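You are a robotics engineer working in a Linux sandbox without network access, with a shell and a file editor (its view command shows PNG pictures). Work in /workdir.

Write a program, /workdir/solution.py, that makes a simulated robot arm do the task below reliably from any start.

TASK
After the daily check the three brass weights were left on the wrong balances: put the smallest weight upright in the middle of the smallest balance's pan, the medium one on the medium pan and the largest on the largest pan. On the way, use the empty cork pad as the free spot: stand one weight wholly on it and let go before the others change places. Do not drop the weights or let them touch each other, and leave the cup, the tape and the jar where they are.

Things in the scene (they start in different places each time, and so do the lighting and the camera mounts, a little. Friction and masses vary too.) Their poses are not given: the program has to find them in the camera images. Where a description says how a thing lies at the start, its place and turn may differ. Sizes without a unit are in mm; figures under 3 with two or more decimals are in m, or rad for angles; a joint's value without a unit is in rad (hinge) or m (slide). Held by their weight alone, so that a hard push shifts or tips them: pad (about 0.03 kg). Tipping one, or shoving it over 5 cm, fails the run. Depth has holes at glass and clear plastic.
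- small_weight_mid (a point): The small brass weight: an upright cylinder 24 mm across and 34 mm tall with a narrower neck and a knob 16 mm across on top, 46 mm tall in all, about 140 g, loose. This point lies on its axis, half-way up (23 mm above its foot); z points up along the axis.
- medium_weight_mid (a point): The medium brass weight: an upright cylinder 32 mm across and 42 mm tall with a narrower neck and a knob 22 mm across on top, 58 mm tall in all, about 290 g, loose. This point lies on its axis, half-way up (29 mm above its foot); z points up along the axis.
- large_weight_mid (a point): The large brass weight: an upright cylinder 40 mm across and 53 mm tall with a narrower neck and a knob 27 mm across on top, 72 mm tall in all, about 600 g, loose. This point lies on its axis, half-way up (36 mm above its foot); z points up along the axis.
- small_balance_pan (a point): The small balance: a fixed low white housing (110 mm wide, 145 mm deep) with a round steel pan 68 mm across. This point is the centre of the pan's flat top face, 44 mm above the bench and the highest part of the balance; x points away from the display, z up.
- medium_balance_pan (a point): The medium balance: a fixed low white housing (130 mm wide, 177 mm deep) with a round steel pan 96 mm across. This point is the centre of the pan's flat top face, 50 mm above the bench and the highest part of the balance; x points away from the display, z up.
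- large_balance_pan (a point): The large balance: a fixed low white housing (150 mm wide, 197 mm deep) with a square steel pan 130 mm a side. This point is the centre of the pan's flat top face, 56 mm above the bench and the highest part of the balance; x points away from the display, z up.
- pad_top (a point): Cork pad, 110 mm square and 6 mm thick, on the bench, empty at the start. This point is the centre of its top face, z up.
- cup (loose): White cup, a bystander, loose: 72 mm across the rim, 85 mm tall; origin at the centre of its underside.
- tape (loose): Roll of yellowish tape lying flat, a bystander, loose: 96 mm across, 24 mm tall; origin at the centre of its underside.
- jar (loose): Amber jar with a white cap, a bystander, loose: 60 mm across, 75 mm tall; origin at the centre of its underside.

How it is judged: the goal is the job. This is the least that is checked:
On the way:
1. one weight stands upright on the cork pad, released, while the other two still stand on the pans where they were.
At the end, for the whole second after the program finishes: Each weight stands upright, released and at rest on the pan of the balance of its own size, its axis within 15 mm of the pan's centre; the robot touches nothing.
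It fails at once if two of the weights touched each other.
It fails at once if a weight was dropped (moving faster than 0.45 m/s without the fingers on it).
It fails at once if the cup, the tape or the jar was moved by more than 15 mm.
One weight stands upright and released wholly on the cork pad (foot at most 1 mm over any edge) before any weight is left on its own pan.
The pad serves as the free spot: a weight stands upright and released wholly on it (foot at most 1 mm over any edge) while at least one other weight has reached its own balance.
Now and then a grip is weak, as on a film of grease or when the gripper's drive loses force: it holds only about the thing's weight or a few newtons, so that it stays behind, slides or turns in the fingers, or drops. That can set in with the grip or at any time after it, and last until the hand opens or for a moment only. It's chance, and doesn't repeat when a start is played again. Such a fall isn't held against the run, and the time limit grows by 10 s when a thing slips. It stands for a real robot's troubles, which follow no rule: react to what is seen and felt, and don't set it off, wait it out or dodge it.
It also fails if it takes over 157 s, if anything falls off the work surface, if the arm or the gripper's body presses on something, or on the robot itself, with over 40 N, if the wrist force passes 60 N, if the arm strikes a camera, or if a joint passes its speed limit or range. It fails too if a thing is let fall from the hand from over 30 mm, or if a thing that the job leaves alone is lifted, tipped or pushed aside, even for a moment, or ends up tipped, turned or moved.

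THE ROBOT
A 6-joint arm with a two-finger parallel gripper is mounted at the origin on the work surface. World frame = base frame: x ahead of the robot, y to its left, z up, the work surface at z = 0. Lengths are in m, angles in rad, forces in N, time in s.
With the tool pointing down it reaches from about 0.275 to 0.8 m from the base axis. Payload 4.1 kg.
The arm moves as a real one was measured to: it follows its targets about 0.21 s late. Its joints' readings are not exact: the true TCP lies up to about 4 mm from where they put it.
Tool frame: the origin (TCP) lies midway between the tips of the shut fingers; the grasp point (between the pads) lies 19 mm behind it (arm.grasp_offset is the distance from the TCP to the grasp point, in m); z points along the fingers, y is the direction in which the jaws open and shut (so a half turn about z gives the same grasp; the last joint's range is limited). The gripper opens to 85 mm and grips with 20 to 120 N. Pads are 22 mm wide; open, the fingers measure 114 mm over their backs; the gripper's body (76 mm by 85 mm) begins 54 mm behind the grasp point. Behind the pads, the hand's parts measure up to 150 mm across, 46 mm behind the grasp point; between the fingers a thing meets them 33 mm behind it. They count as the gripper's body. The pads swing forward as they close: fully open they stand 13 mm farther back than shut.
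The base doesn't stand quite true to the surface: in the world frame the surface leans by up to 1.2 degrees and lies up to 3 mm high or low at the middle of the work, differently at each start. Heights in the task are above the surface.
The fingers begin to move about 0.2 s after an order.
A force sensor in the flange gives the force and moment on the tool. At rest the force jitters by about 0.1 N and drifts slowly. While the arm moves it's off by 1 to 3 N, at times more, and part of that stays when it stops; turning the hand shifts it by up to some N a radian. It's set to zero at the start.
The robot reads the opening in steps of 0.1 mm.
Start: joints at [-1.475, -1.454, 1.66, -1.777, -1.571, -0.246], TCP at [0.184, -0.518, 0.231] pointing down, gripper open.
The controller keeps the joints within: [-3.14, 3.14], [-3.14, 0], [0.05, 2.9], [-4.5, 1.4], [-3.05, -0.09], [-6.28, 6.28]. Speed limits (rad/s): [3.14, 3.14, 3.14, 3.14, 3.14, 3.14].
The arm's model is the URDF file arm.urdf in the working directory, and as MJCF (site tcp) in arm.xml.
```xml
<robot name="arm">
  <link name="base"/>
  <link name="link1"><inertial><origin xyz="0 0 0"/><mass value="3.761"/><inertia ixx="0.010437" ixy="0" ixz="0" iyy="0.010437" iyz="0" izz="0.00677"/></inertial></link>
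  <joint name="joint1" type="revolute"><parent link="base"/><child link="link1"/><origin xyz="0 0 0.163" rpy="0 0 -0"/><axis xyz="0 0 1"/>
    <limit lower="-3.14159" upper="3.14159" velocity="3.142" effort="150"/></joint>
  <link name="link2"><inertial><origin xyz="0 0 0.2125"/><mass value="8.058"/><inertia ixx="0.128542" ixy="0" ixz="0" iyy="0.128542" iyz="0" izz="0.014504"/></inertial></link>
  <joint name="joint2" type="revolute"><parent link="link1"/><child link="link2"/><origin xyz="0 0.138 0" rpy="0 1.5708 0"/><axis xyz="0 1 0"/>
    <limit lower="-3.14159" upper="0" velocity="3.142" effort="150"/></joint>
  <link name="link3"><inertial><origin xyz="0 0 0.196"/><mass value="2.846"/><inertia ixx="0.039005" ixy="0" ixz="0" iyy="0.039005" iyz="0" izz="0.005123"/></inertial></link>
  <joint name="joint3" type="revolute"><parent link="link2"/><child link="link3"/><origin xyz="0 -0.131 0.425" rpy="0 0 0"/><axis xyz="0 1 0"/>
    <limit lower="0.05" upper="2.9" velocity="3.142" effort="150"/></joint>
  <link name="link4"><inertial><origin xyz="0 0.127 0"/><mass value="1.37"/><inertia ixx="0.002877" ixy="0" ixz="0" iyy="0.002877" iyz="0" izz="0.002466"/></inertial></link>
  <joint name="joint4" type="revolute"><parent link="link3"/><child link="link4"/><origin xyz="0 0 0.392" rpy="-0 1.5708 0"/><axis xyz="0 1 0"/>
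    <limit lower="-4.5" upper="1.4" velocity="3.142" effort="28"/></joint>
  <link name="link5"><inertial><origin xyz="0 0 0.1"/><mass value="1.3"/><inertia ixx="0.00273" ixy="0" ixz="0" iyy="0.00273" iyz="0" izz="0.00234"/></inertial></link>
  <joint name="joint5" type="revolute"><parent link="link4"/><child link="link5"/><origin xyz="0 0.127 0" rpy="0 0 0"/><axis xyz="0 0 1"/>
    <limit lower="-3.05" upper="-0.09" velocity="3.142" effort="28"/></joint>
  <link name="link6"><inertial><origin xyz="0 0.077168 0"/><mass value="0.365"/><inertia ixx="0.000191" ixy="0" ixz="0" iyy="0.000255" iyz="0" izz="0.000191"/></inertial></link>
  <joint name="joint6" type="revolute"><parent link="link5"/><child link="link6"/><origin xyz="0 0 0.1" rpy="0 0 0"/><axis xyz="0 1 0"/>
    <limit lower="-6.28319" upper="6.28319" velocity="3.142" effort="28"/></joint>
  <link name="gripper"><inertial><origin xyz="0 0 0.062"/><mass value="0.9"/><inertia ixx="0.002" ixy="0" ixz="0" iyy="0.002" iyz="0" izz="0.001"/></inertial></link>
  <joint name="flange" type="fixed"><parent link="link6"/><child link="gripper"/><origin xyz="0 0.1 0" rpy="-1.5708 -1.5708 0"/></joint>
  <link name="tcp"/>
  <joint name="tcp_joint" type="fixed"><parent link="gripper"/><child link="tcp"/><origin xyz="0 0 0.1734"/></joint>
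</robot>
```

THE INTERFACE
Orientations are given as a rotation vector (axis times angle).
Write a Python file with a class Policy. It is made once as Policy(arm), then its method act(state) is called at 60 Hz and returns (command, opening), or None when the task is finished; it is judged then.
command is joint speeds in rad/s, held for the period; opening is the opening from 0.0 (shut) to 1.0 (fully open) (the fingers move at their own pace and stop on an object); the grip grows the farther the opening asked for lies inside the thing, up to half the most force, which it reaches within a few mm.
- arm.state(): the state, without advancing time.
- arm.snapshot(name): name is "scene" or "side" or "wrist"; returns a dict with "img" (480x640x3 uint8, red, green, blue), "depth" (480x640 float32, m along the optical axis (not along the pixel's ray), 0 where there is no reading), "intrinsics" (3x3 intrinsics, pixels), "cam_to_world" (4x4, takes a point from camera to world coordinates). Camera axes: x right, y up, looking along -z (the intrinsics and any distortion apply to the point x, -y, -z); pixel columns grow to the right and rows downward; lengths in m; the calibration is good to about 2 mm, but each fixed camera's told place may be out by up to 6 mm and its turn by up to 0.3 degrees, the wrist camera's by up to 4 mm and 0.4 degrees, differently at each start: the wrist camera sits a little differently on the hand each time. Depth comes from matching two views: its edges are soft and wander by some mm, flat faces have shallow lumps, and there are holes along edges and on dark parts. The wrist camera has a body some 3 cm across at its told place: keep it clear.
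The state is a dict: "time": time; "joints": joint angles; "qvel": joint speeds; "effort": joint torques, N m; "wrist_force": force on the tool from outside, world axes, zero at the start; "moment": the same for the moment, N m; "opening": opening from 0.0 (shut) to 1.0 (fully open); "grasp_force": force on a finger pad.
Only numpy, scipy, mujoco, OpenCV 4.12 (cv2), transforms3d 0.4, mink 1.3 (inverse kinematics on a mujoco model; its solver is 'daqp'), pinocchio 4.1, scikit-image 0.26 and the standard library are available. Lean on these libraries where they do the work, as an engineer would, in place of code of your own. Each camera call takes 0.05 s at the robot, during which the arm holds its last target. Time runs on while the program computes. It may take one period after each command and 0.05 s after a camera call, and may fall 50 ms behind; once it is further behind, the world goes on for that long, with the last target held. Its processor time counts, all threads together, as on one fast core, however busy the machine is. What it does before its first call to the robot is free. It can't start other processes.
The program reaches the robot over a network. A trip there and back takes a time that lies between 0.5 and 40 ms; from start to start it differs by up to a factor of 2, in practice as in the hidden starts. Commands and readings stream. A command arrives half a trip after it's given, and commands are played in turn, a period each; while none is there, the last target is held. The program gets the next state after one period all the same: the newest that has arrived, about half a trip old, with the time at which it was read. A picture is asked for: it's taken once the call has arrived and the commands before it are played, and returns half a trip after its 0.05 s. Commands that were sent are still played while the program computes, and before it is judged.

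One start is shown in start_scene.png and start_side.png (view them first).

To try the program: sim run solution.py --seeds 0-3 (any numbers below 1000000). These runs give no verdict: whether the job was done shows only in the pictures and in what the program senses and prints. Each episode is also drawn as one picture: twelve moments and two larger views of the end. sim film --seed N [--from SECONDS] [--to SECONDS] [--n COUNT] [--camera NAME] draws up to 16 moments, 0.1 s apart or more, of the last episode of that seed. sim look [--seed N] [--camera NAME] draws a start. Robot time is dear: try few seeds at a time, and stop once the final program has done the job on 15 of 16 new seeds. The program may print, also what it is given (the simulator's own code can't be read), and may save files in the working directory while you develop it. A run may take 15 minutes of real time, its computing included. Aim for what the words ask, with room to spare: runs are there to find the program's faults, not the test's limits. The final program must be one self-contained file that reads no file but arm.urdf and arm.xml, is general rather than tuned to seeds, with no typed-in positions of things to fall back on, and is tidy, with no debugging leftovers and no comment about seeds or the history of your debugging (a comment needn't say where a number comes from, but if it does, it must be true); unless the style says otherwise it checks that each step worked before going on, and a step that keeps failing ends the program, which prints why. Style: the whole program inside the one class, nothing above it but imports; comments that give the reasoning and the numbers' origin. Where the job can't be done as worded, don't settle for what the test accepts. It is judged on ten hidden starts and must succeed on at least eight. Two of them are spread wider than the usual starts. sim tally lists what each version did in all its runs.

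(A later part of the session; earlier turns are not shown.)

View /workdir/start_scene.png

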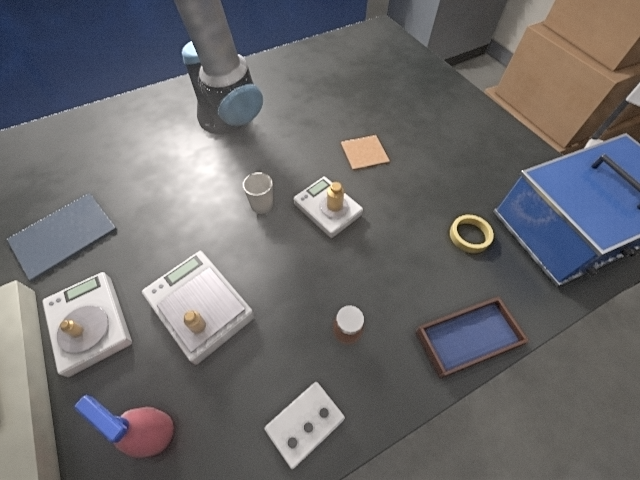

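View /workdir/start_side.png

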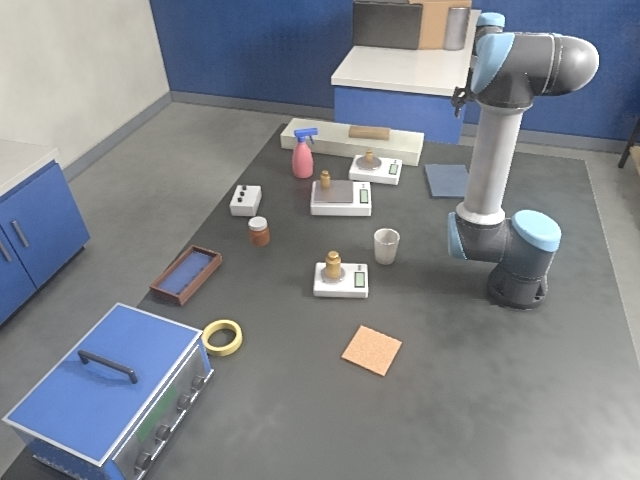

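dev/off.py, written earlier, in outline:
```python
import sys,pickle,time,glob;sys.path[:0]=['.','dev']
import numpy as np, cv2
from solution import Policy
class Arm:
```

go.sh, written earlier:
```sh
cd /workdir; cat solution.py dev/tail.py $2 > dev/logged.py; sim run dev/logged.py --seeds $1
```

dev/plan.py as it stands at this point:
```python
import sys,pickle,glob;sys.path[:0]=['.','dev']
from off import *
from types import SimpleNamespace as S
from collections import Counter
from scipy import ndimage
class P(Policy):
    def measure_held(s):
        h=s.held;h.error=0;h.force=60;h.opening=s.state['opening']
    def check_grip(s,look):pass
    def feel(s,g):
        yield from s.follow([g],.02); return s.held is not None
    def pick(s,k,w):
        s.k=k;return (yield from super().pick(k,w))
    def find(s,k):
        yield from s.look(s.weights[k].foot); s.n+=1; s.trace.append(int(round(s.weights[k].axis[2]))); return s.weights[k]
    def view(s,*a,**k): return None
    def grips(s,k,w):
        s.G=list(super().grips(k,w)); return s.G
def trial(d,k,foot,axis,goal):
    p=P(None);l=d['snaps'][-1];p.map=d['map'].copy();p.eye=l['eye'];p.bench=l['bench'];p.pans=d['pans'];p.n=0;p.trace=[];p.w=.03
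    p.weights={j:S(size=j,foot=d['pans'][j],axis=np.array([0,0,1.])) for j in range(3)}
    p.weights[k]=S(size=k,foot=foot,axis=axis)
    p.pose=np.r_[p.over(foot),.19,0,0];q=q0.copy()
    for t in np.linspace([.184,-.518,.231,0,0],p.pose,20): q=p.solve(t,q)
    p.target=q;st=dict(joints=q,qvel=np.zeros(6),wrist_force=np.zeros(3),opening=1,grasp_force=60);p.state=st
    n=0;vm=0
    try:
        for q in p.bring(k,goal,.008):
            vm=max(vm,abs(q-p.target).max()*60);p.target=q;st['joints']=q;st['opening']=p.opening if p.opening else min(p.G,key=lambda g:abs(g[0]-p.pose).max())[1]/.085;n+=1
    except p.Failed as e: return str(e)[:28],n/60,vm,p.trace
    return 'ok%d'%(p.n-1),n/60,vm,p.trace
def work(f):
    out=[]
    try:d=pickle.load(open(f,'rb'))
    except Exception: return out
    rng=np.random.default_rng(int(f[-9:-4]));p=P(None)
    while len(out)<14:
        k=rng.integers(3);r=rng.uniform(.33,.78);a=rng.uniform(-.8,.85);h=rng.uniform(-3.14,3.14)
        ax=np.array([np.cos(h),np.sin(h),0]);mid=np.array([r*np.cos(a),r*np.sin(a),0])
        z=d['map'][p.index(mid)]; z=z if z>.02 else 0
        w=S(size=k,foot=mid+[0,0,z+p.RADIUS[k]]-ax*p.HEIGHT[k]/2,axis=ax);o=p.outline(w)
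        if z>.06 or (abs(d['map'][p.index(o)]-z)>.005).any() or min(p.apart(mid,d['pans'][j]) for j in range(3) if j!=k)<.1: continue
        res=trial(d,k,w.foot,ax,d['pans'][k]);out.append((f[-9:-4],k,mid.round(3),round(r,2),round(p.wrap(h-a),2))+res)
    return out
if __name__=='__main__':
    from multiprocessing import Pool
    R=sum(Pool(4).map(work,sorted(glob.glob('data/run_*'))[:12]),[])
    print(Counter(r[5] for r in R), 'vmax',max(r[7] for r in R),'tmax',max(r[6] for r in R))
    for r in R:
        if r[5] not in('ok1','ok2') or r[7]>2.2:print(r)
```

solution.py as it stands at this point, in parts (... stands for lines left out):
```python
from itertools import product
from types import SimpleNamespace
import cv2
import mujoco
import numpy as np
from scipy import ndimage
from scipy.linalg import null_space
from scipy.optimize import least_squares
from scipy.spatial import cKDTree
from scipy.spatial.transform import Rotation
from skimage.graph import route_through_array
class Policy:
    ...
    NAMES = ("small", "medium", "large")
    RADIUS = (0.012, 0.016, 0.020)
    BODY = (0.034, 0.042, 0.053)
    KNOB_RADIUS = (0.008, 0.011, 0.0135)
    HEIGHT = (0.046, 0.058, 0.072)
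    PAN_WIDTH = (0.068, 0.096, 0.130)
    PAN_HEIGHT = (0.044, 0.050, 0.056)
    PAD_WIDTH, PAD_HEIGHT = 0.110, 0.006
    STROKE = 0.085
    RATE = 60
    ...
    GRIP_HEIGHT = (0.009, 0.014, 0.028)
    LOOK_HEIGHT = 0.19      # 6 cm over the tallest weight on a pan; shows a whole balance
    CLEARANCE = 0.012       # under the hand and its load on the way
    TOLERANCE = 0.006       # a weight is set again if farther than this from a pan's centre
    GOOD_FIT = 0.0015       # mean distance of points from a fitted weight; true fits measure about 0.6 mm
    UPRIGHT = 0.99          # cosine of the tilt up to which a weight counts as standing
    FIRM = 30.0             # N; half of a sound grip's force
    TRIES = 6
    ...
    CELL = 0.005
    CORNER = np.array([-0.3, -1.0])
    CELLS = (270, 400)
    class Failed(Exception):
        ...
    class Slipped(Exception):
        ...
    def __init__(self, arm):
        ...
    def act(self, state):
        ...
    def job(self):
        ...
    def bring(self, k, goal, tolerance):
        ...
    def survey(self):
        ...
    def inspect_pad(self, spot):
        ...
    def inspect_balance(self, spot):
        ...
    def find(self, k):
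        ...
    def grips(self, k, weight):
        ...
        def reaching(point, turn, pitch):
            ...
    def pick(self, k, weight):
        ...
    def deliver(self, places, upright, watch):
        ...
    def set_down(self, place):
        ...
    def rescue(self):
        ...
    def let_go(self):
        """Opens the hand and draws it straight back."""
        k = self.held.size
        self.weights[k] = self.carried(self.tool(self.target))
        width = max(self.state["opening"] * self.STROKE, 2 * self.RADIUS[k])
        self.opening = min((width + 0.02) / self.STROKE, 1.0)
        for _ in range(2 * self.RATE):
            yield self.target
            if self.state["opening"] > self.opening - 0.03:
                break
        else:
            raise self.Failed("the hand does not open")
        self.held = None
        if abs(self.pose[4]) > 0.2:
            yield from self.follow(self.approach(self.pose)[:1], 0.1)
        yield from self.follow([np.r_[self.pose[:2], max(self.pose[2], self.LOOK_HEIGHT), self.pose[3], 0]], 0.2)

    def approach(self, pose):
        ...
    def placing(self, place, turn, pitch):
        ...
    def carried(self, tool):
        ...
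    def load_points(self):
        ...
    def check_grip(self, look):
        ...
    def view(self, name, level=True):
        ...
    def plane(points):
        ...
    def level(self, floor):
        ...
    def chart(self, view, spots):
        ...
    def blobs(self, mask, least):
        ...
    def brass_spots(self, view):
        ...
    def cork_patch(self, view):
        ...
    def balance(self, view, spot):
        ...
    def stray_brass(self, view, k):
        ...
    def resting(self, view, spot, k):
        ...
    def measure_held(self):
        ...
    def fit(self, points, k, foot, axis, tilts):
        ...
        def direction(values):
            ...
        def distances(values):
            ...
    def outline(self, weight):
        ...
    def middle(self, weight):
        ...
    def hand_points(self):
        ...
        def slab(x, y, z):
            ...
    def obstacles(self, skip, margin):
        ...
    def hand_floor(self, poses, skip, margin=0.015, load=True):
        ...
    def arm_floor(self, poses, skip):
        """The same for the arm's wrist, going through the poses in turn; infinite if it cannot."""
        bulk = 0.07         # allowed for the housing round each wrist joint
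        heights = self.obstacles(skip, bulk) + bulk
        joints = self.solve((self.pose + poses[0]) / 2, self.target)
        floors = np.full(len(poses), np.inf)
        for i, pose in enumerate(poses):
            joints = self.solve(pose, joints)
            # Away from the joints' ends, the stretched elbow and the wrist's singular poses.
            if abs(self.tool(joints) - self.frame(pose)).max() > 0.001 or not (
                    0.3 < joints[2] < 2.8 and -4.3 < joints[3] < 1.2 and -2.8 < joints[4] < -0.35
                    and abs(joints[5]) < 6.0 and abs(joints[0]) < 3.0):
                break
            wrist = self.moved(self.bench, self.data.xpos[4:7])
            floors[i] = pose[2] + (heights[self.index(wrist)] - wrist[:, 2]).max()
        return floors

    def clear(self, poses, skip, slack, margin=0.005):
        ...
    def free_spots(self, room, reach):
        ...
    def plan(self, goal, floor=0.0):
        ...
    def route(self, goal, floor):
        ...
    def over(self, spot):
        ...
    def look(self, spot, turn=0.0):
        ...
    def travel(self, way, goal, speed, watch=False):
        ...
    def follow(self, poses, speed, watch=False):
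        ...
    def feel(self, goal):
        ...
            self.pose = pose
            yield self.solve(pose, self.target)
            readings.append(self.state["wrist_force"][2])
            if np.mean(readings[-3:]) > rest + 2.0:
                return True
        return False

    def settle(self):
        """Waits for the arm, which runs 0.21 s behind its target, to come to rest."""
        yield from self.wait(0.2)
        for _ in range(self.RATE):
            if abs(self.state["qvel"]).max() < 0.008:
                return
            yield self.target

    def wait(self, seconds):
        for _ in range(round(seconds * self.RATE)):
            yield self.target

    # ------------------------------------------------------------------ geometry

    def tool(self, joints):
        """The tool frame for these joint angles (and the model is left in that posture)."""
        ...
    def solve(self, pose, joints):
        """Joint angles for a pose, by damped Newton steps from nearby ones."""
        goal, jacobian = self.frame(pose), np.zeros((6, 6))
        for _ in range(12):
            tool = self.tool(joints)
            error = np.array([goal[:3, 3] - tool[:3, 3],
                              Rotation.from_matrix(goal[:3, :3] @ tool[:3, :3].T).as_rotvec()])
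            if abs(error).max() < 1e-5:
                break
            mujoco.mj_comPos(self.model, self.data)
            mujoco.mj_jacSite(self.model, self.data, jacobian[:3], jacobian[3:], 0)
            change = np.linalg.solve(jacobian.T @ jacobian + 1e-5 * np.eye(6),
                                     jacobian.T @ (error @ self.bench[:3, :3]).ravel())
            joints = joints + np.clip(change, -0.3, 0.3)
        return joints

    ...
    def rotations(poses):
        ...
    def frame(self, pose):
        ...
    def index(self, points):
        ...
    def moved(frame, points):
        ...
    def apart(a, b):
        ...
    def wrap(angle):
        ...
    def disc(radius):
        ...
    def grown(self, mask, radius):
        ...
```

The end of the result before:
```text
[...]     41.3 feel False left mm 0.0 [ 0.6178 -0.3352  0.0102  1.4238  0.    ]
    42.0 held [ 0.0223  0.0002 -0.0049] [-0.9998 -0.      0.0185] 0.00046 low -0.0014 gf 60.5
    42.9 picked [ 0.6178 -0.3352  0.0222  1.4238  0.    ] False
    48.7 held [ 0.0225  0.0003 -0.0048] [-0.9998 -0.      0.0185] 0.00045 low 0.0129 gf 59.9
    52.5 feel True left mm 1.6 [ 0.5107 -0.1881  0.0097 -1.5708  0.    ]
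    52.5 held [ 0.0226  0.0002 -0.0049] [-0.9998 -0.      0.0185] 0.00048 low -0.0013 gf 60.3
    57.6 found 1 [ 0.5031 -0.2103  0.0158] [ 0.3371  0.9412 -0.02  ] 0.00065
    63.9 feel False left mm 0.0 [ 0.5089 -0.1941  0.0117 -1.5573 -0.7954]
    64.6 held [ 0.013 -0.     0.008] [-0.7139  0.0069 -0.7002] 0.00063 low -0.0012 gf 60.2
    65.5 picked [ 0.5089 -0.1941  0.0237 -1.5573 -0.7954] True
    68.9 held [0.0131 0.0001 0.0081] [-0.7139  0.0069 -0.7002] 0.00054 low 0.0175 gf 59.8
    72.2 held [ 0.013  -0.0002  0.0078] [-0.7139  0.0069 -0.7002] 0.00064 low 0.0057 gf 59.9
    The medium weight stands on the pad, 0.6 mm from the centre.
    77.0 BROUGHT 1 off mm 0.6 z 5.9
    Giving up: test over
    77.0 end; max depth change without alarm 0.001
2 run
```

```bash
cd /workdir; python3 - <<'E'
import pickle,numpy as np,cv2
np.set_printoptions(precision=4,suppress=True,linewidth=200)
d=pickle.load(open('data/run_94859.pkl','rb'));L=d['log'];print(d['pans'],d['pad'])
for r in L[(L[:,0]>36.5)&(L[:,0]<49)][::14]: print(r[[0,1,2,3,4,5,6,7,8,9,10,11,12,13]])
S=[s for s in d['snaps'] if 37<s['state']['time']<56 and s['name']=='wrist'][:6];print([s['state']['time'] for s in S])
S=[s['img'][...,::-1] for s in S];S+=[S[-1]]*(6-len(S))
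cv2.imwrite('m.png',np.vstack([np.hstack(S[:3]),np.hstack(S[3:])]))
E
```

View /workdir/m.png

```text
{2: array([ 0.5451, -0.3408,  0.056 ]), 0: array([0.6119, 0.15  , 0.044 ]), 1: array([0.3754, 0.3111, 0.05  ])} [ 0.5454 -0.1086  0.006 ]
[36.5167  0.6234  0.0346  0.0135  0.6303  0.0065  0.0266  1.1999 -0.2019  1.7146  8.9011 -7.2099 38.257  61.0969]
[36.8167  0.607   0.0082  0.011   0.6123 -0.0204  0.03    1.2961 -0.3878  3.8584 10.6246  9.1005 38.257  62.7519]
[37.1167  0.5854 -0.0186  0.0147  0.591  -0.0469  0.0335  1.3922 -0.5736  2.5683  7.1576 -4.6527 38.257  61.2131]
[37.35    0.5701 -0.0367  0.0181  0.5683 -0.0721  0.0336  1.4884 -0.7595  1.9701  9.5947 -3.0838 38.257  61.2977]
[37.65    0.5479 -0.0616  0.0206  0.5504 -0.0912  0.0316  1.5652 -0.9081  1.9931  9.4999 -2.5213 38.257  61.3487]
[37.95    0.5354 -0.0763  0.0205  0.5491 -0.0925  0.0308  1.5708 -0.9188  1.7141  7.7825 -2.5323 38.257  61.4385]
[38.1833  0.534  -0.0778  0.0206  0.5491 -0.0925  0.0308  1.5708 -0.9188  1.6457  8.0377 -2.0941 38.257  61.4416]
[38.4833  0.5338 -0.078   0.0206  0.5489 -0.0925  0.0308  1.5708 -0.9188  1.7301  8.0831 -2.0364 38.257  61.4418]
[38.7167  0.5335 -0.0779  0.0206  0.5485 -0.0924  0.0308  1.5708 -0.9188  1.556   8.2067 -2.226  38.257  61.4418]
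[38.95    0.5332 -0.0778  0.0206  0.5485 -0.0924  0.0308  1.5708 -0.9188  1.6887  8.3071 -2.0389 38.257  61.4415]
[39.1833  0.5332 -0.0778  0.0204  0.5485 -0.0924  0.0297  1.5708 -0.9188  1.6806  8.4905 -1.7799 38.257  61.4415]
[39.4833  0.5333 -0.0778  0.0198  0.5485 -0.0924  0.0291  1.5708 -0.9188 -0.9985  8.7407  8.9225 38.257  62.0447]
[39.7167  0.5334 -0.0778  0.0194  0.5485 -0.0924  0.0291  1.5708 -0.9188  1.8136  8.0584  4.1636 55.0689  0.    ]
[39.95    0.5333 -0.078   0.0196  0.5474 -0.0988  0.0341  1.5708 -0.9188  1.7381  8.509   3.6188 59.9668  0.    ]
[40.1833  0.5323 -0.0861  0.0257  0.5444 -0.1165  0.0478  1.5708 -0.9188  1.681   8.5339  2.5561 59.9668  0.    ]
[40.4167  0.5304 -0.1022  0.0379  0.5414 -0.1341  0.0614  1.5708 -0.9188  2.1987  7.3797  3.7234 59.9668  0.    ]
[40.65    0.5284 -0.1181  0.05    0.5406 -0.1394  0.0655  1.5708 -0.9188  2.9992  7.619   3.7679 59.9668  0.    ]
[40.8833  0.5275 -0.1237  0.0544  0.5406 -0.1394  0.0727  1.5708 -0.866   2.2672  8.319   3.3868 59.9668  0.    ]
[41.1167  0.5269 -0.1245  0.0635  0.5406 -0.1394  0.0971  1.5708 -0.6858  2.0667  7.0301  2.56   59.9668  0.    ]
[41.35    0.5263 -0.1251  0.0835  0.5406 -0.1394  0.1223  1.5708 -0.4994  1.6431  7.7827  2.3709 59.9668  0.    ]
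[41.5833  0.5259 -0.1264  0.106   0.5406 -0.1394  0.1476  1.5708 -0.3129 -0.0186  8.6277  2.7847 59.9668  0.    ]
[41.8167  0.5256 -0.1281  0.1293  0.5406 -0.1394  0.1729  1.5708 -0.1265  1.0574  8.1492  0.9845 59.9668  0.    ]
[42.05    0.5255 -0.1299  0.1528  0.5406 -0.1394  0.1895  1.5708 -0.0038  1.7974  7.9602  2.211  59.9668  0.    ]
[42.2833  0.5259 -0.131   0.1673  0.5406 -0.1393  0.19    1.5683  0.      1.2215  8.2091  0.0852 59.9668  0.    ]
[42.5167  0.526  -0.1311  0.1701  0.541  -0.1368  0.19    1.4388  0.      2.5029  7.3148 -0.6892 75.9844  0.    ]
[42.75    0.5265 -0.1283  0.1705  0.5421 -0.1304  0.19    1.1095  0.      2.1136  7.6098  0.2278 84.9861  0.    ]
[42.9833  0.5274 -0.1225  0.1705  0.5432 -0.1236  0.19    0.7605  0.      3.29    6.2687  0.3323 84.9861  0.    ]
[43.2167  0.5285 -0.1159  0.1705  0.5444 -0.1167  0.19    0.4114  0.      4.9565  5.2633 -0.2765 84.9861  0.    ]
[43.45    0.5295 -0.1093  0.1705  0.5454 -0.1106  0.19    0.0969  0.      4.1232  3.3284  0.1609 84.9861  0.    ]
[43.6833  0.5304 -0.1039  0.1705  0.5458 -0.1087  0.19    0.0007  0.      3.744   2.8852  0.0901 84.9861  0.    ]
[43.9167  0.5307 -0.1019  0.1705  0.5458 -0.1087  0.19    0.      0.      3.8021  1.9721  0.1177 84.9861  0.    ]
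[44.15    0.5307 -0.1016  0.1705  0.5458 -0.1087  0.19    0.      0.      3.3693  1.7672 -0.3824 84.9861  0.    ]
[44.525   0.5307 -0.1016  0.1705  0.5446 -0.1077  0.1882  0.      0.      3.1941  1.783   0.0291 84.9861  0.    ]
[44.7583  0.5287 -0.0998  0.1646  0.5381 -0.1019  0.1538  0.      0.      3.9916  1.3544  1.1522 65.1295  0.    ]
[44.9917  0.5218 -0.0941  0.1323  0.5314 -0.0959  0.1135  0.      0.      3.2547  3.5147  1.0283 63.9381  0.    ]
[45.225   0.5144 -0.0883  0.0993  0.53   -0.0946  0.1073  0.      0.      3.0525  2.1583 -0.7773 63.9381  0.    ]
[45.4583  0.5122 -0.0866  0.0899  0.53   -0.0946  0.0973  0.      0.      3.0933  2.6286  1.15   63.9381  0.    ]
[45.6917  0.5116 -0.0862  0.0804  0.53   -0.0946  0.0941  0.      0.      3.3085  2.8148 -0.2917 63.9381  0.    ]
[45.925   0.5115 -0.0861  0.0756  0.53   -0.0946  0.0796  0.      0.      2.8546  1.7178 -0.0545 63.9381  0.    ]
[46.1583  0.511  -0.0859  0.0608  0.53   -0.0946  0.0569  0.      0.      3.1303  1.9432  0.3369 63.9381  0.    ]
[46.3917  0.5104 -0.0856  0.0397  0.53   -0.0946  0.0364  0.      0.      3.0171  1.8918 -0.0487 63.9381  0.    ]
[46.625   0.5097 -0.0853  0.0228  0.53   -0.0946  0.0342  0.      0.      3.8204  2.2254  1.197  63.9381  0.    ]
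[46.8583  0.5095 -0.0853  0.0187  0.53   -0.0946  0.0342  0.      0.      3.1956  2.2865  0.8462 63.9381  0.    ]
[47.0917  0.5095 -0.0853  0.0182  0.53   -0.0946  0.0342  0.      0.      3.1175  2.4065  0.5324 63.9381  0.    ]
[47.325   0.5095 -0.0853  0.0181  0.53   -0.0946  0.0342  0.      0.     -0.1436 -4.755   5.9845 42.2283  3.2957]
[47.5583  0.5098 -0.0855  0.0185  0.53   -0.0946  0.0342  0.      0.      2.9409  1.5021  5.443  29.9172 48.984 ]
[47.7917  0.5098 -0.0855  0.0185  0.53   -0.0946  0.0342  0.      0.      2.7222  1.6819  5.7607 29.9172 48.9896]
[48.0917  0.5098 -0.0855  0.0185  0.53   -0.0946  0.0342  0.      0.      4.5669  1.7102 -0.0962 30.5791 28.3015]
[48.325   0.5095 -0.0853  0.0181  0.53   -0.0946  0.0342  0.      0.      3.5932  2.4662  0.2523 59.8344  0.    ]
[48.5583  0.5095 -0.0852  0.0193  0.53   -0.0946  0.053   0.      0.      3.5069  2.2722 -0.4455 59.9668  0.    ]
[48.7917  0.5103 -0.0856  0.0409  0.53   -0.0946  0.0988  0.      0.      3.5884  1.3004 -0.7411 59.9668  0.    ]
[38.3333, 39.3167, 44.25, 47.8083, 50.4083, 53.9833]
```

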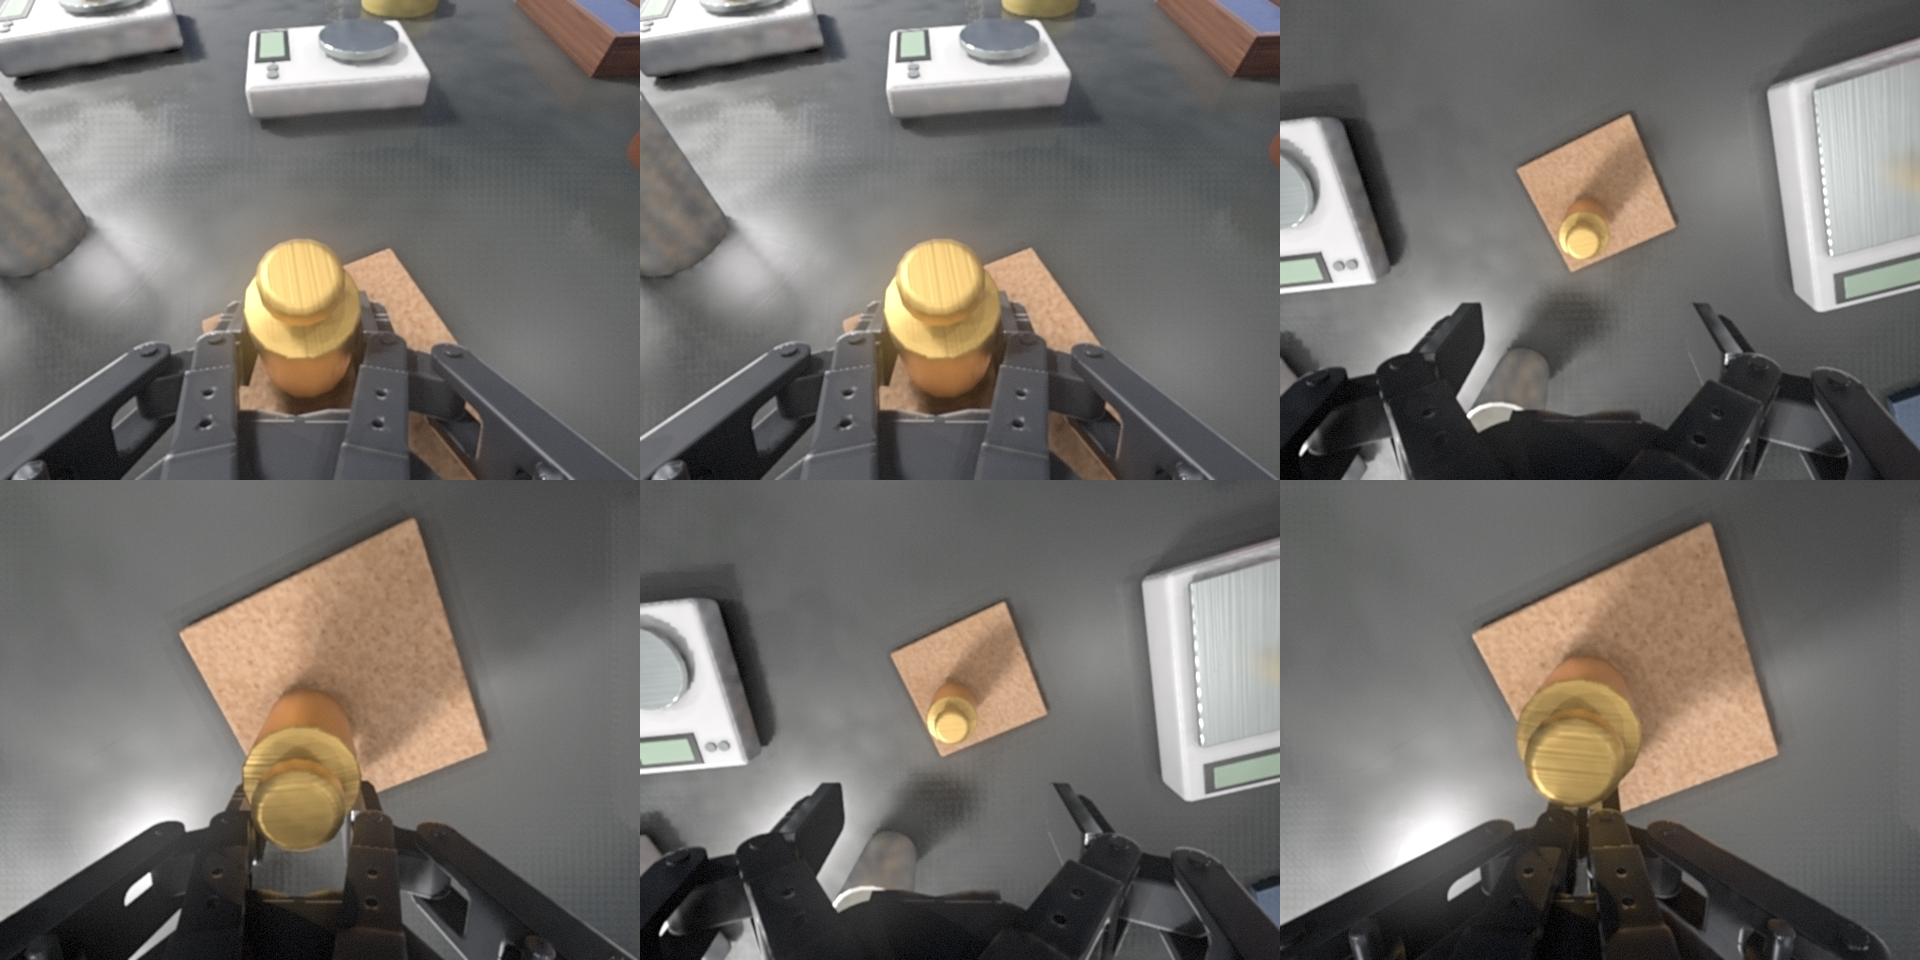

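```bash
cd /workdir; cat > dev/drift.py <<'E'
import sys,pickle,glob;sys.path[:0]=['.','dev']
from off import *
def offs(f,t0=None,t1=None):
    d=pickle.load(open(f,'rb'));L=d['log'];p=Policy(None);p.bench=d['snaps'][-1]['bench'];out=[]
    q=L[0,16:22]
    for i in range(len(L)):
        if t0 and t0<L[i,0]<t1 and i%6==0:
            q=p.solve(L[i,4:9],L[i,16:22]);print(L[i,0].round(2),L[i,4:9],q-L[i,16:22],L[i,9:12].round(1))
        if not t0 and i>30 and L[i,0]>12 and abs(L[i-22:i+1,4:9]-L[i,4:9]).max()<1e-9 and abs(L[i,16:22]-L[i-2,16:22]).max()<1e-4:
            out.append(abs(p.solve(L[i,4:9],L[i,16:22])-L[i,16:22]).max())
    return np.max(out or [0]),np.median(out or [0])
offs('data/run_94859.pkl',32.5,38.4)
for f in sorted(glob.glob('data/run_*')):
    try: print(f[-9:-4],np.round(offs(f),4),end='; ')
    except Exception: pass
E
python3 dev/drift.py
```

```text
32.52 [0.7211 0.1339 0.0149 0.7686 0.6318] [-0.0007 -0.0011 -0.0372 -0.0035 -0.     -0.    ] [ 1.6  5.8 -2.2]
32.62 [0.7209 0.1337 0.0145 0.7686 0.6318] [-0.0007 -0.0011 -0.0372 -0.0035 -0.     -0.    ] [ 1.6  5.1 -1.6]
32.72 [0.7207 0.1334 0.0141 0.7686 0.6318] [-0.0007 -0.0011 -0.0372 -0.0034 -0.     -0.    ] [ 2.1  5.6 -1.4]
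32.82 [0.7207 0.1334 0.0141 0.7686 0.6318] [-0.0006 -0.0005 -0.0387 -0.002  -0.     -0.    ] [3.2 7.5 1.2]
32.92 [0.7207 0.1334 0.0147 0.7686 0.6318] [-0.0005 -0.0003 -0.0408  0.0005 -0.      0.    ] [3.6 8.  2.3]
33.02 [0.7207 0.1334 0.0168 0.7686 0.6318] [-0.0004 -0.0015 -0.0439  0.005  -0.      0.    ] [3.3 7.5 1.1]
33.12 [0.7207 0.1334 0.018  0.7686 0.6318] [-0.0001 -0.002  -0.045   0.0055  0.      0.    ] [ 2.1  4.7 -2.1]
33.22 [0.7207 0.1334 0.0181 0.7686 0.6318] [-0.     -0.0012 -0.0437  0.0031  0.      0.    ] [ 2.   5.5 -1.9]
33.32 [0.7207 0.1334 0.0181 0.7686 0.6318] [ 0.     -0.0005 -0.0426  0.0015  0.      0.    ] [ 2.   5.1 -2.5]
33.42 [0.7207 0.1334 0.0181 0.7686 0.6318] [ 0.     -0.0002 -0.0421  0.0006  0.      0.    ] [ 2.   5.3 -2.6]
33.52 [0.7207 0.1334 0.0181 0.7686 0.6318] [ 0.     -0.0001 -0.0419  0.0003  0.      0.    ] [ 1.9  5.1 -2.6]
33.62 [0.7207 0.1334 0.0181 0.7686 0.6318] [ 0.     -0.     -0.0418  0.0001  0.      0.    ] [ 1.9  5.3 -2.6]
33.72 [0.7207 0.1334 0.0181 0.7686 0.6318] [ 0.0001  0.0001 -0.0417  0.0003  0.0003 -0.    ] [ 2.5  5.  -2.1]
33.82 [0.7207 0.1334 0.0181 0.7686 0.6318] [ 0.0001  0.0002 -0.0416  0.0001  0.0005 -0.    ] [2.2 1.4 0.5]
33.92 [0.7207 0.1334 0.0181 0.7686 0.6318] [-0.      0.0004 -0.0415  0.0002  0.0003 -0.    ] [2.5 5.3 0.3]
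34.08 [0.7207 0.1334 0.0181 0.7686 0.6318] [-0.      0.0003 -0.0416  0.0003  0.0003 -0.    ] [2.9 5.1 0.4]
34.18 [0.7207 0.1334 0.02   0.7686 0.6318] [ 0.     -0.001  -0.0439  0.0039  0.0003 -0.    ] [ 3.2  5.  -0.1]
34.28 [0.7207 0.1334 0.0245 0.7686 0.6318] [ 0.0001 -0.004  -0.0491  0.0117  0.0001  0.    ] [ 3.4  4.8 -6.6]
34.45 [0.7207 0.1334 0.0287 0.7686 0.6318] [ 0.     -0.0048 -0.0499  0.0118 -0.0005  0.0001] [ 2.4  4.8 -8. ]
34.55 [0.7207 0.1334 0.03   0.7686 0.6318] [ 0.     -0.0037 -0.0481  0.0092 -0.0004  0.    ] [ 1.4  5.3 -8.8]
34.65 [0.7207 0.1334 0.0301 0.7686 0.6318] [ 0.     -0.0023 -0.0452  0.0048 -0.0004  0.    ] [ 1.8  5.7 -8.6]
34.75 [0.7207 0.1334 0.0301 0.7686 0.6318] [ 0.     -0.0014 -0.0435  0.0022 -0.0004  0.    ] [ 1.5  5.  -8.6]
35.03 [0.7207 0.1334 0.0301 0.7686 0.6318] [ 0.     -0.0008 -0.0422  0.0003 -0.0005 -0.    ] [ 1.7  4.9 -8.8]
35.13 [0.72   0.1325 0.0311 0.7714 0.6264] [-0.0016 -0.0105 -0.0268 -0.0115  0.0014 -0.0053] [ 1.7  5.  -8.7]
35.23 [0.7157 0.1273 0.037  0.7876 0.5951] [-0.0112 -0.0615  0.0531 -0.0737  0.0122 -0.035 ] [ 1.5  5.8 -8.9]
35.33 [0.7065 0.1161 0.0445 0.8224 0.5278] [-0.0315 -0.141   0.1816 -0.1828  0.0366 -0.0913] [ 2.4  6.1 -9.1]
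35.5 [0.6958 0.1032 0.0496 0.8634 0.4486] [-0.0434 -0.1508  0.2014 -0.2121  0.0549 -0.1154] [ 3.6  5.9 -8.4]
35.6 [0.6855 0.0907 0.0513 0.9046 0.369 ] [-0.062  -0.1711  0.2395 -0.2561  0.0819 -0.15  ] [ 2.5  6.9 -7.8]
35.7 [0.6756 0.0785 0.0512 0.9458 0.2893] [-0.0757 -0.1663  0.2372 -0.2628  0.1042 -0.1669] [ 3.3  6.5 -7.1]
35.93 [0.6666 0.0665 0.0506 0.987  0.2096] [-0.0517 -0.0811  0.0977 -0.1364  0.075  -0.1009] [ 2.1  5.6 -6.8]
36.03 [0.6586 0.0548 0.0488 1.0282 0.13  ] [-0.0778 -0.0947  0.1259 -0.1643  0.1128 -0.1373] [ 3.   8.4 -7.1]
36.13 [0.6514 0.0432 0.0417 1.0694 0.0503] [-0.0969 -0.0876  0.1344 -0.1769  0.1406 -0.1587] [ 2.3  8.1 -6.4]
36.3 [ 0.6448  0.0316  0.0313  1.1106 -0.0293] [-0.0799 -0.0454  0.0782 -0.1245  0.116  -0.1221] [ 2.4  6.4 -7.1]
36.4 [ 0.6382  0.02    0.0264  1.1518 -0.109 ] [-0.0978 -0.0423  0.0758 -0.1129  0.142  -0.1434] [ 3.9  9.2 -6.6]
36.5 [ 0.6315  0.0085  0.0265  1.193  -0.1886] [-0.115  -0.0449  0.0669 -0.0828  0.1643 -0.1635] [ 3.4  7.6 -6.2]
36.6 [ 0.6242 -0.0031  0.027   1.2343 -0.2683] [-0.1251 -0.0423  0.0529 -0.047   0.1759 -0.1769] [ 2.3  8.5 -4.3]
36.77 [ 0.6164 -0.0146  0.0287  1.2755 -0.348 ] [-0.1016 -0.0256  0.0164  0.0031  0.1385 -0.1472] [ 3.8 10.6 11.4]
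36.87 [ 0.608  -0.0261  0.0314  1.3167 -0.4276] [-0.1183 -0.0235  0.009   0.0396  0.1555 -0.1768] [ 3.4 11.4  5.1]
36.97 [ 0.599  -0.0375  0.033   1.3579 -0.5073] [-0.1264 -0.0161 -0.0027  0.075   0.1603 -0.1992] [ 2.   9.3 -5.3]
37.13 [ 0.5894 -0.0487  0.0335  1.3991 -0.5869] [-0.0939 -0.001  -0.0258  0.086   0.113  -0.1623] [ 2.5  7.6 -4.3]
37.23 [ 0.5797 -0.0597  0.0337  1.4403 -0.6666] [-0.1062  0.0112 -0.0378  0.1304  0.1186 -0.2003] [ 2.3  9.9 -3.6]
37.33 [ 0.5699 -0.0703  0.0336  1.4815 -0.7462] [-0.1111  0.0255 -0.0539  0.172   0.1137 -0.2289] [ 2.2  8.7 -4.2]
37.5 [ 0.5602 -0.0807  0.0334  1.5225 -0.8254] [-0.0767  0.0308 -0.0665  0.1527  0.069  -0.1778] [ 2.4  7.7 -3.9]
37.6 [ 0.5525 -0.0889  0.033   1.5559 -0.89  ] [-0.0738  0.0424 -0.0803  0.1756  0.0576 -0.1886] [ 1.9  9.4 -1.3]
37.7 [ 0.5493 -0.0922  0.0309  1.5696 -0.9165] [-0.0545  0.0401 -0.0755  0.1365  0.0382 -0.1456] [ 1.4  9.1 -1. ]
37.8 [ 0.5491 -0.0925  0.0308  1.5708 -0.9188] [-0.0285  0.0226 -0.0606  0.0736  0.0198 -0.0784] [ 2.   6.9 -3.4]
37.97 [ 0.5491 -0.0925  0.0308  1.5708 -0.9188] [-0.0069  0.0053 -0.0468  0.0191  0.0055 -0.0202] [ 1.8  7.6 -2.6]
38.07 [ 0.5491 -0.0925  0.0308  1.5708 -0.9188] [-0.0028  0.0019 -0.044   0.008   0.0027 -0.0083] [ 1.9  8.1 -2.4]
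38.17 [ 0.5491 -0.0925  0.0308  1.5708 -0.9188] [-0.0011  0.0005 -0.0428  0.0034  0.0015 -0.0034] [ 1.6  8.2 -2.4]
38.27 [ 0.5491 -0.0925  0.0308  1.5708 -0.9188] [-0.0004 -0.0001 -0.0423  0.0015  0.001  -0.0013] [ 1.8  8.1 -2.1]
91021 [0.0006 0.0002]; 91088 [0.0017 0.    ]; 91325 [0.0005 0.0002]; 91841 [0.0007 0.    ]; 92132 [0.0005 0.    ]; 92219 [0.0003 0.0002]; 92229 [0.0015 0.0002]; 92316 [0.0005 0.0002]; 92497 [0.0006 0.0002]; 92549 [0.0006 0.0002]; 92664 [0.0004 0.0001]; 92862 [0.0008 0.0002]; 93101 [0.0005 0.0001]; 93160 [0.0005 0.0001]; 93385 [0.0004 0.    ]; 93452 [0.0005 0.0002]; 93499 [0.0004 0.0002]; 93539 [0.0005 0.    ]; 93683 [0.0005 0.0001]; 93686 [0.0006 0.0002]; 93866 [0.0004 0.0001]; 93918 [0.0007 0.0002]; 93950 [0.0004 0.    ]; 94050 [0.0005 0.0001]; 94092 [0.0005 0.0001]; 94159 [0.0008 0.0002]; 94375 [0.0005 0.0002]; 94701 [0.0018 0.    ]; 94859 [0.042  0.0417]; 94975 [0.0015 0.0002]; 95497 [0.0006 0.    ]; 96038 [0.0004 0.0001];
```

```bash
cd /workdir; python3 - <<'E'
import pickle,numpy as np
np.set_printoptions(precision=3,suppress=True,linewidth=200)
L=pickle.load(open('data/run_94859.pkl','rb'))['log']
i=L[:,18].argmin();print(L[i,0],L[i,16:22])
for r in L[(L[:,0]>20.5)&(L[:,0]<24)][::12]: print(r[0].round(2),r[4:9],r[16:22])
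E
```

```text
22.375 [ 0.204 -0.24   0.072 -0.785 -2.084 -0.635]
20.51 [0.71  0.118 0.044 0.794 0.75 ] [ 0.166 -0.462  0.6   -1.12  -2.085 -0.634]
20.71 [0.71  0.118 0.044 0.794 0.75 ] [ 0.166 -0.462  0.6   -1.12  -2.085 -0.634]
20.98 [0.71  0.118 0.044 0.794 0.75 ] [ 0.166 -0.462  0.6   -1.12  -2.085 -0.634]
21.18 [0.71  0.118 0.044 0.794 0.75 ] [ 0.166 -0.462  0.6   -1.12  -2.085 -0.634]
21.38 [0.711 0.119 0.046 0.794 0.75 ] [ 0.166 -0.462  0.6   -1.12  -2.085 -0.634]
21.58 [0.717 0.129 0.058 0.794 0.75 ] [ 0.168 -0.456  0.582 -1.107 -2.085 -0.634]
21.78 [0.725 0.139 0.073 0.794 0.75 ] [ 0.177 -0.428  0.499 -1.053 -2.085 -0.634]
21.98 [0.732 0.15  0.086 0.794 0.75 ] [ 0.19  -0.376  0.359 -0.966 -2.085 -0.634]
22.18 [0.733 0.151 0.088 0.794 0.75 ] [ 0.2   -0.281  0.149 -0.838 -2.084 -0.634]
22.38 [0.733 0.151 0.094 0.794 0.708] [ 0.204 -0.24   0.072 -0.785 -2.084 -0.635]
22.58 [0.733 0.151 0.114 0.794 0.559] [ 0.197 -0.338  0.251 -0.903 -2.059 -0.662]
22.78 [0.733 0.151 0.135 0.794 0.401] [ 0.174 -0.507  0.517 -1.114 -1.988 -0.731]
22.98 [0.733 0.151 0.157 0.794 0.243] [ 0.141 -0.652  0.721 -1.3   -1.893 -0.805]
23.18 [0.733 0.151 0.178 0.794 0.087] [ 0.103 -0.773  0.878 -1.455 -1.784 -0.873]
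23.38 [0.733 0.151 0.19  0.794 0.002] [ 0.062 -0.873  1.004 -1.583 -1.67  -0.93 ]
23.64 [0.733 0.151 0.19  0.793 0.   ] [ 0.033 -0.933  1.079 -1.661 -1.592 -0.964]
23.84 [0.73  0.146 0.19  0.713 0.   ] [ 0.029 -0.941  1.089 -1.67  -1.582 -0.962]
```

```bash
cd /workdir; python3 - <<'E'
s=open('solution.py').read()
def between(a,b,new):
    global s
    i=s.index(a); j=s.index(b,i); s=s[:i]+new+s[j:]
def rep(a,b,n=1):
    global s
    assert s.count(a)==n,(a,s.count(a))
    s=s.replace(a,b)
rep('''    RATE = 60
''','''    RATE = 60
    # The controller's joint ranges less 0.1 rad: were it to clip a target, ours would no longer match its own.
    LOWEST = np.array([-3.14, -3.14, 0.05, -4.5, -3.05, -6.28]) + 0.1
    HIGHEST = np.array([3.14, 0.0, 2.9, 1.4, -0.09, 6.28]) - 0.1
''')
rep("joints = joints + np.clip(change, -0.3, 0.3)","joints = np.clip(joints + np.clip(change, -0.3, 0.3), self.LOWEST, self.HIGHEST)")
between("            # Away from the joints' ends","            wrist = self.moved",'''            # The pose must be met, and not with the elbow stretched or the wrist near singular.
            if abs(self.tool(joints) - self.frame(pose)).max() > 0.001 \\
                    or joints[2] < 0.3 or abs(np.sin(joints[4])) < 0.35:
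                break
''')
rep('''        if abs(self.pose[4]) > 0.2:
            yield from self.follow(self.approach(self.pose)[:1], 0.1)
''','''        back = self.approach(self.pose)[:1]
        if abs(self.pose[4]) > 0.2 and self.clear(back, k, slack=0.002):
            yield from self.follow(back, 0.1)
''')
rep('"""Opens the hand and draws it straight back."""','"""Opens the hand and raises it, first drawing it back along the fingers if it leans."""')
between("    def settle(","    def wait(",'''    def settle(self):
        """Waits for the arm, which runs 0.21 s behind its target, to come to rest there."""
        yield from self.wait(0.2)
        for _ in range(2 * self.RATE):
            # At rest the joints measure within 0.002 rad of their targets, even when setting down.
            if abs(self.state["qvel"]).max() < 0.008 and abs(self.state["joints"] - self.target).max() < 0.01:
                return
            yield self.target
        raise self.Failed("the arm does not come to rest where it was sent")

''')
open('solution.py','w').write(s)
E
export OMP_NUM_THREADS=1 OPENBLAS_NUM_THREADS=1; sed -i "s/st\['joints'\]=q;/st['joints']=q;/; s/h=s.held;h.error=0/h=s.held;h.error=0/" dev/plan.py; python3 dev/plan.py | grep -v "weight stands"| head -5;  bash dev/go.sh 16 dev/tip.py | grep -v -E "survey|printed|drawn"
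```

```text
Counter({'ok1': 103, 'ok2': 50, 'there is no room to take the': 1}) vmax 2.2465765886160183 tmax 28.533333333333335
('92549', np.int64(0), array([0.359, 0.06 , 0.   ]), 0.36, -0.43, 'there is no room to take the', 0.2, 0, [0])
('92549', np.int64(0), array([0.339, 0.139, 0.   ]), 0.37, -2.27, 'ok1', 13.783333333333333, np.float64(2.2465765886160183), [0, 1])
seed 16: ran (63.88 s, 1.74 s of it while the program computed)
  peaks (forces smoothed over 0.04 s; joint_speed as a share of its limit): {'wrist_N': 9.59, 'joint_speed': 0.47}
    key 94859
    20.0 TIP [0.7093 0.1281 0.0436 0.7944 0.75  ]
    The large weight is not held well (test); taking it anew.
    The large weight has left the hand; looking for it.
    26.5 found 2 [0.7069 0.1262 0.0197] [ 0.584   0.8117 -0.0096] 0.00067
    31.8 feel False left mm 0.0 [0.7224 0.1477 0.0128 0.7455 0.    ]
    32.5 held [-0.0259  0.     -0.0073] [ 0.9999 -0.      0.0101] 0.00057 low -0.0001 gf 63.8
    33.4 picked [0.7224 0.1477 0.0248 0.7455 0.    ] False
    35.6 held [-0.0259 -0.     -0.0073] [ 0.9999 -0.      0.0101] 0.00059 low 0.0124 gf 62.7
    38.8 held [-0.0259  0.0001 -0.0073] [ 0.9999 -0.      0.0101] 0.0006 low -0.0002 gf 63.1
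    42.6 found 2 [ 0.6779 -0.013   0.0193] [-0.0325  0.9995 -0.0002] 0.00068
    48.8 feel False left mm 0.0 [ 0.6771  0.0098  0.0156 -1.5582 -0.7855]
    49.5 held [ 0.0193 -0.0001  0.013 ] [-0.707   0.0055 -0.7072] 0.00065 low 0.0003 gf 62.0
    50.4 picked [ 0.6771  0.0098  0.0276 -1.5582 -0.7855] True
    54.5 held [0.0192 0.     0.0129] [-0.707   0.0055 -0.7072] 0.00064 low 0.0181 gf 61.4
    57.7 held [ 0.0192 -0.0002  0.013 ] [-0.707   0.0055 -0.7072] 0.00069 low 0.0061 gf 61.8
    The large weight stands on the pad, 0.9 mm from the centre.
    62.5 BROUGHT 2 off mm 0.9 z 6.1
    Giving up: test over
    62.5 end; max depth change without alarm 0.001
1 run
```

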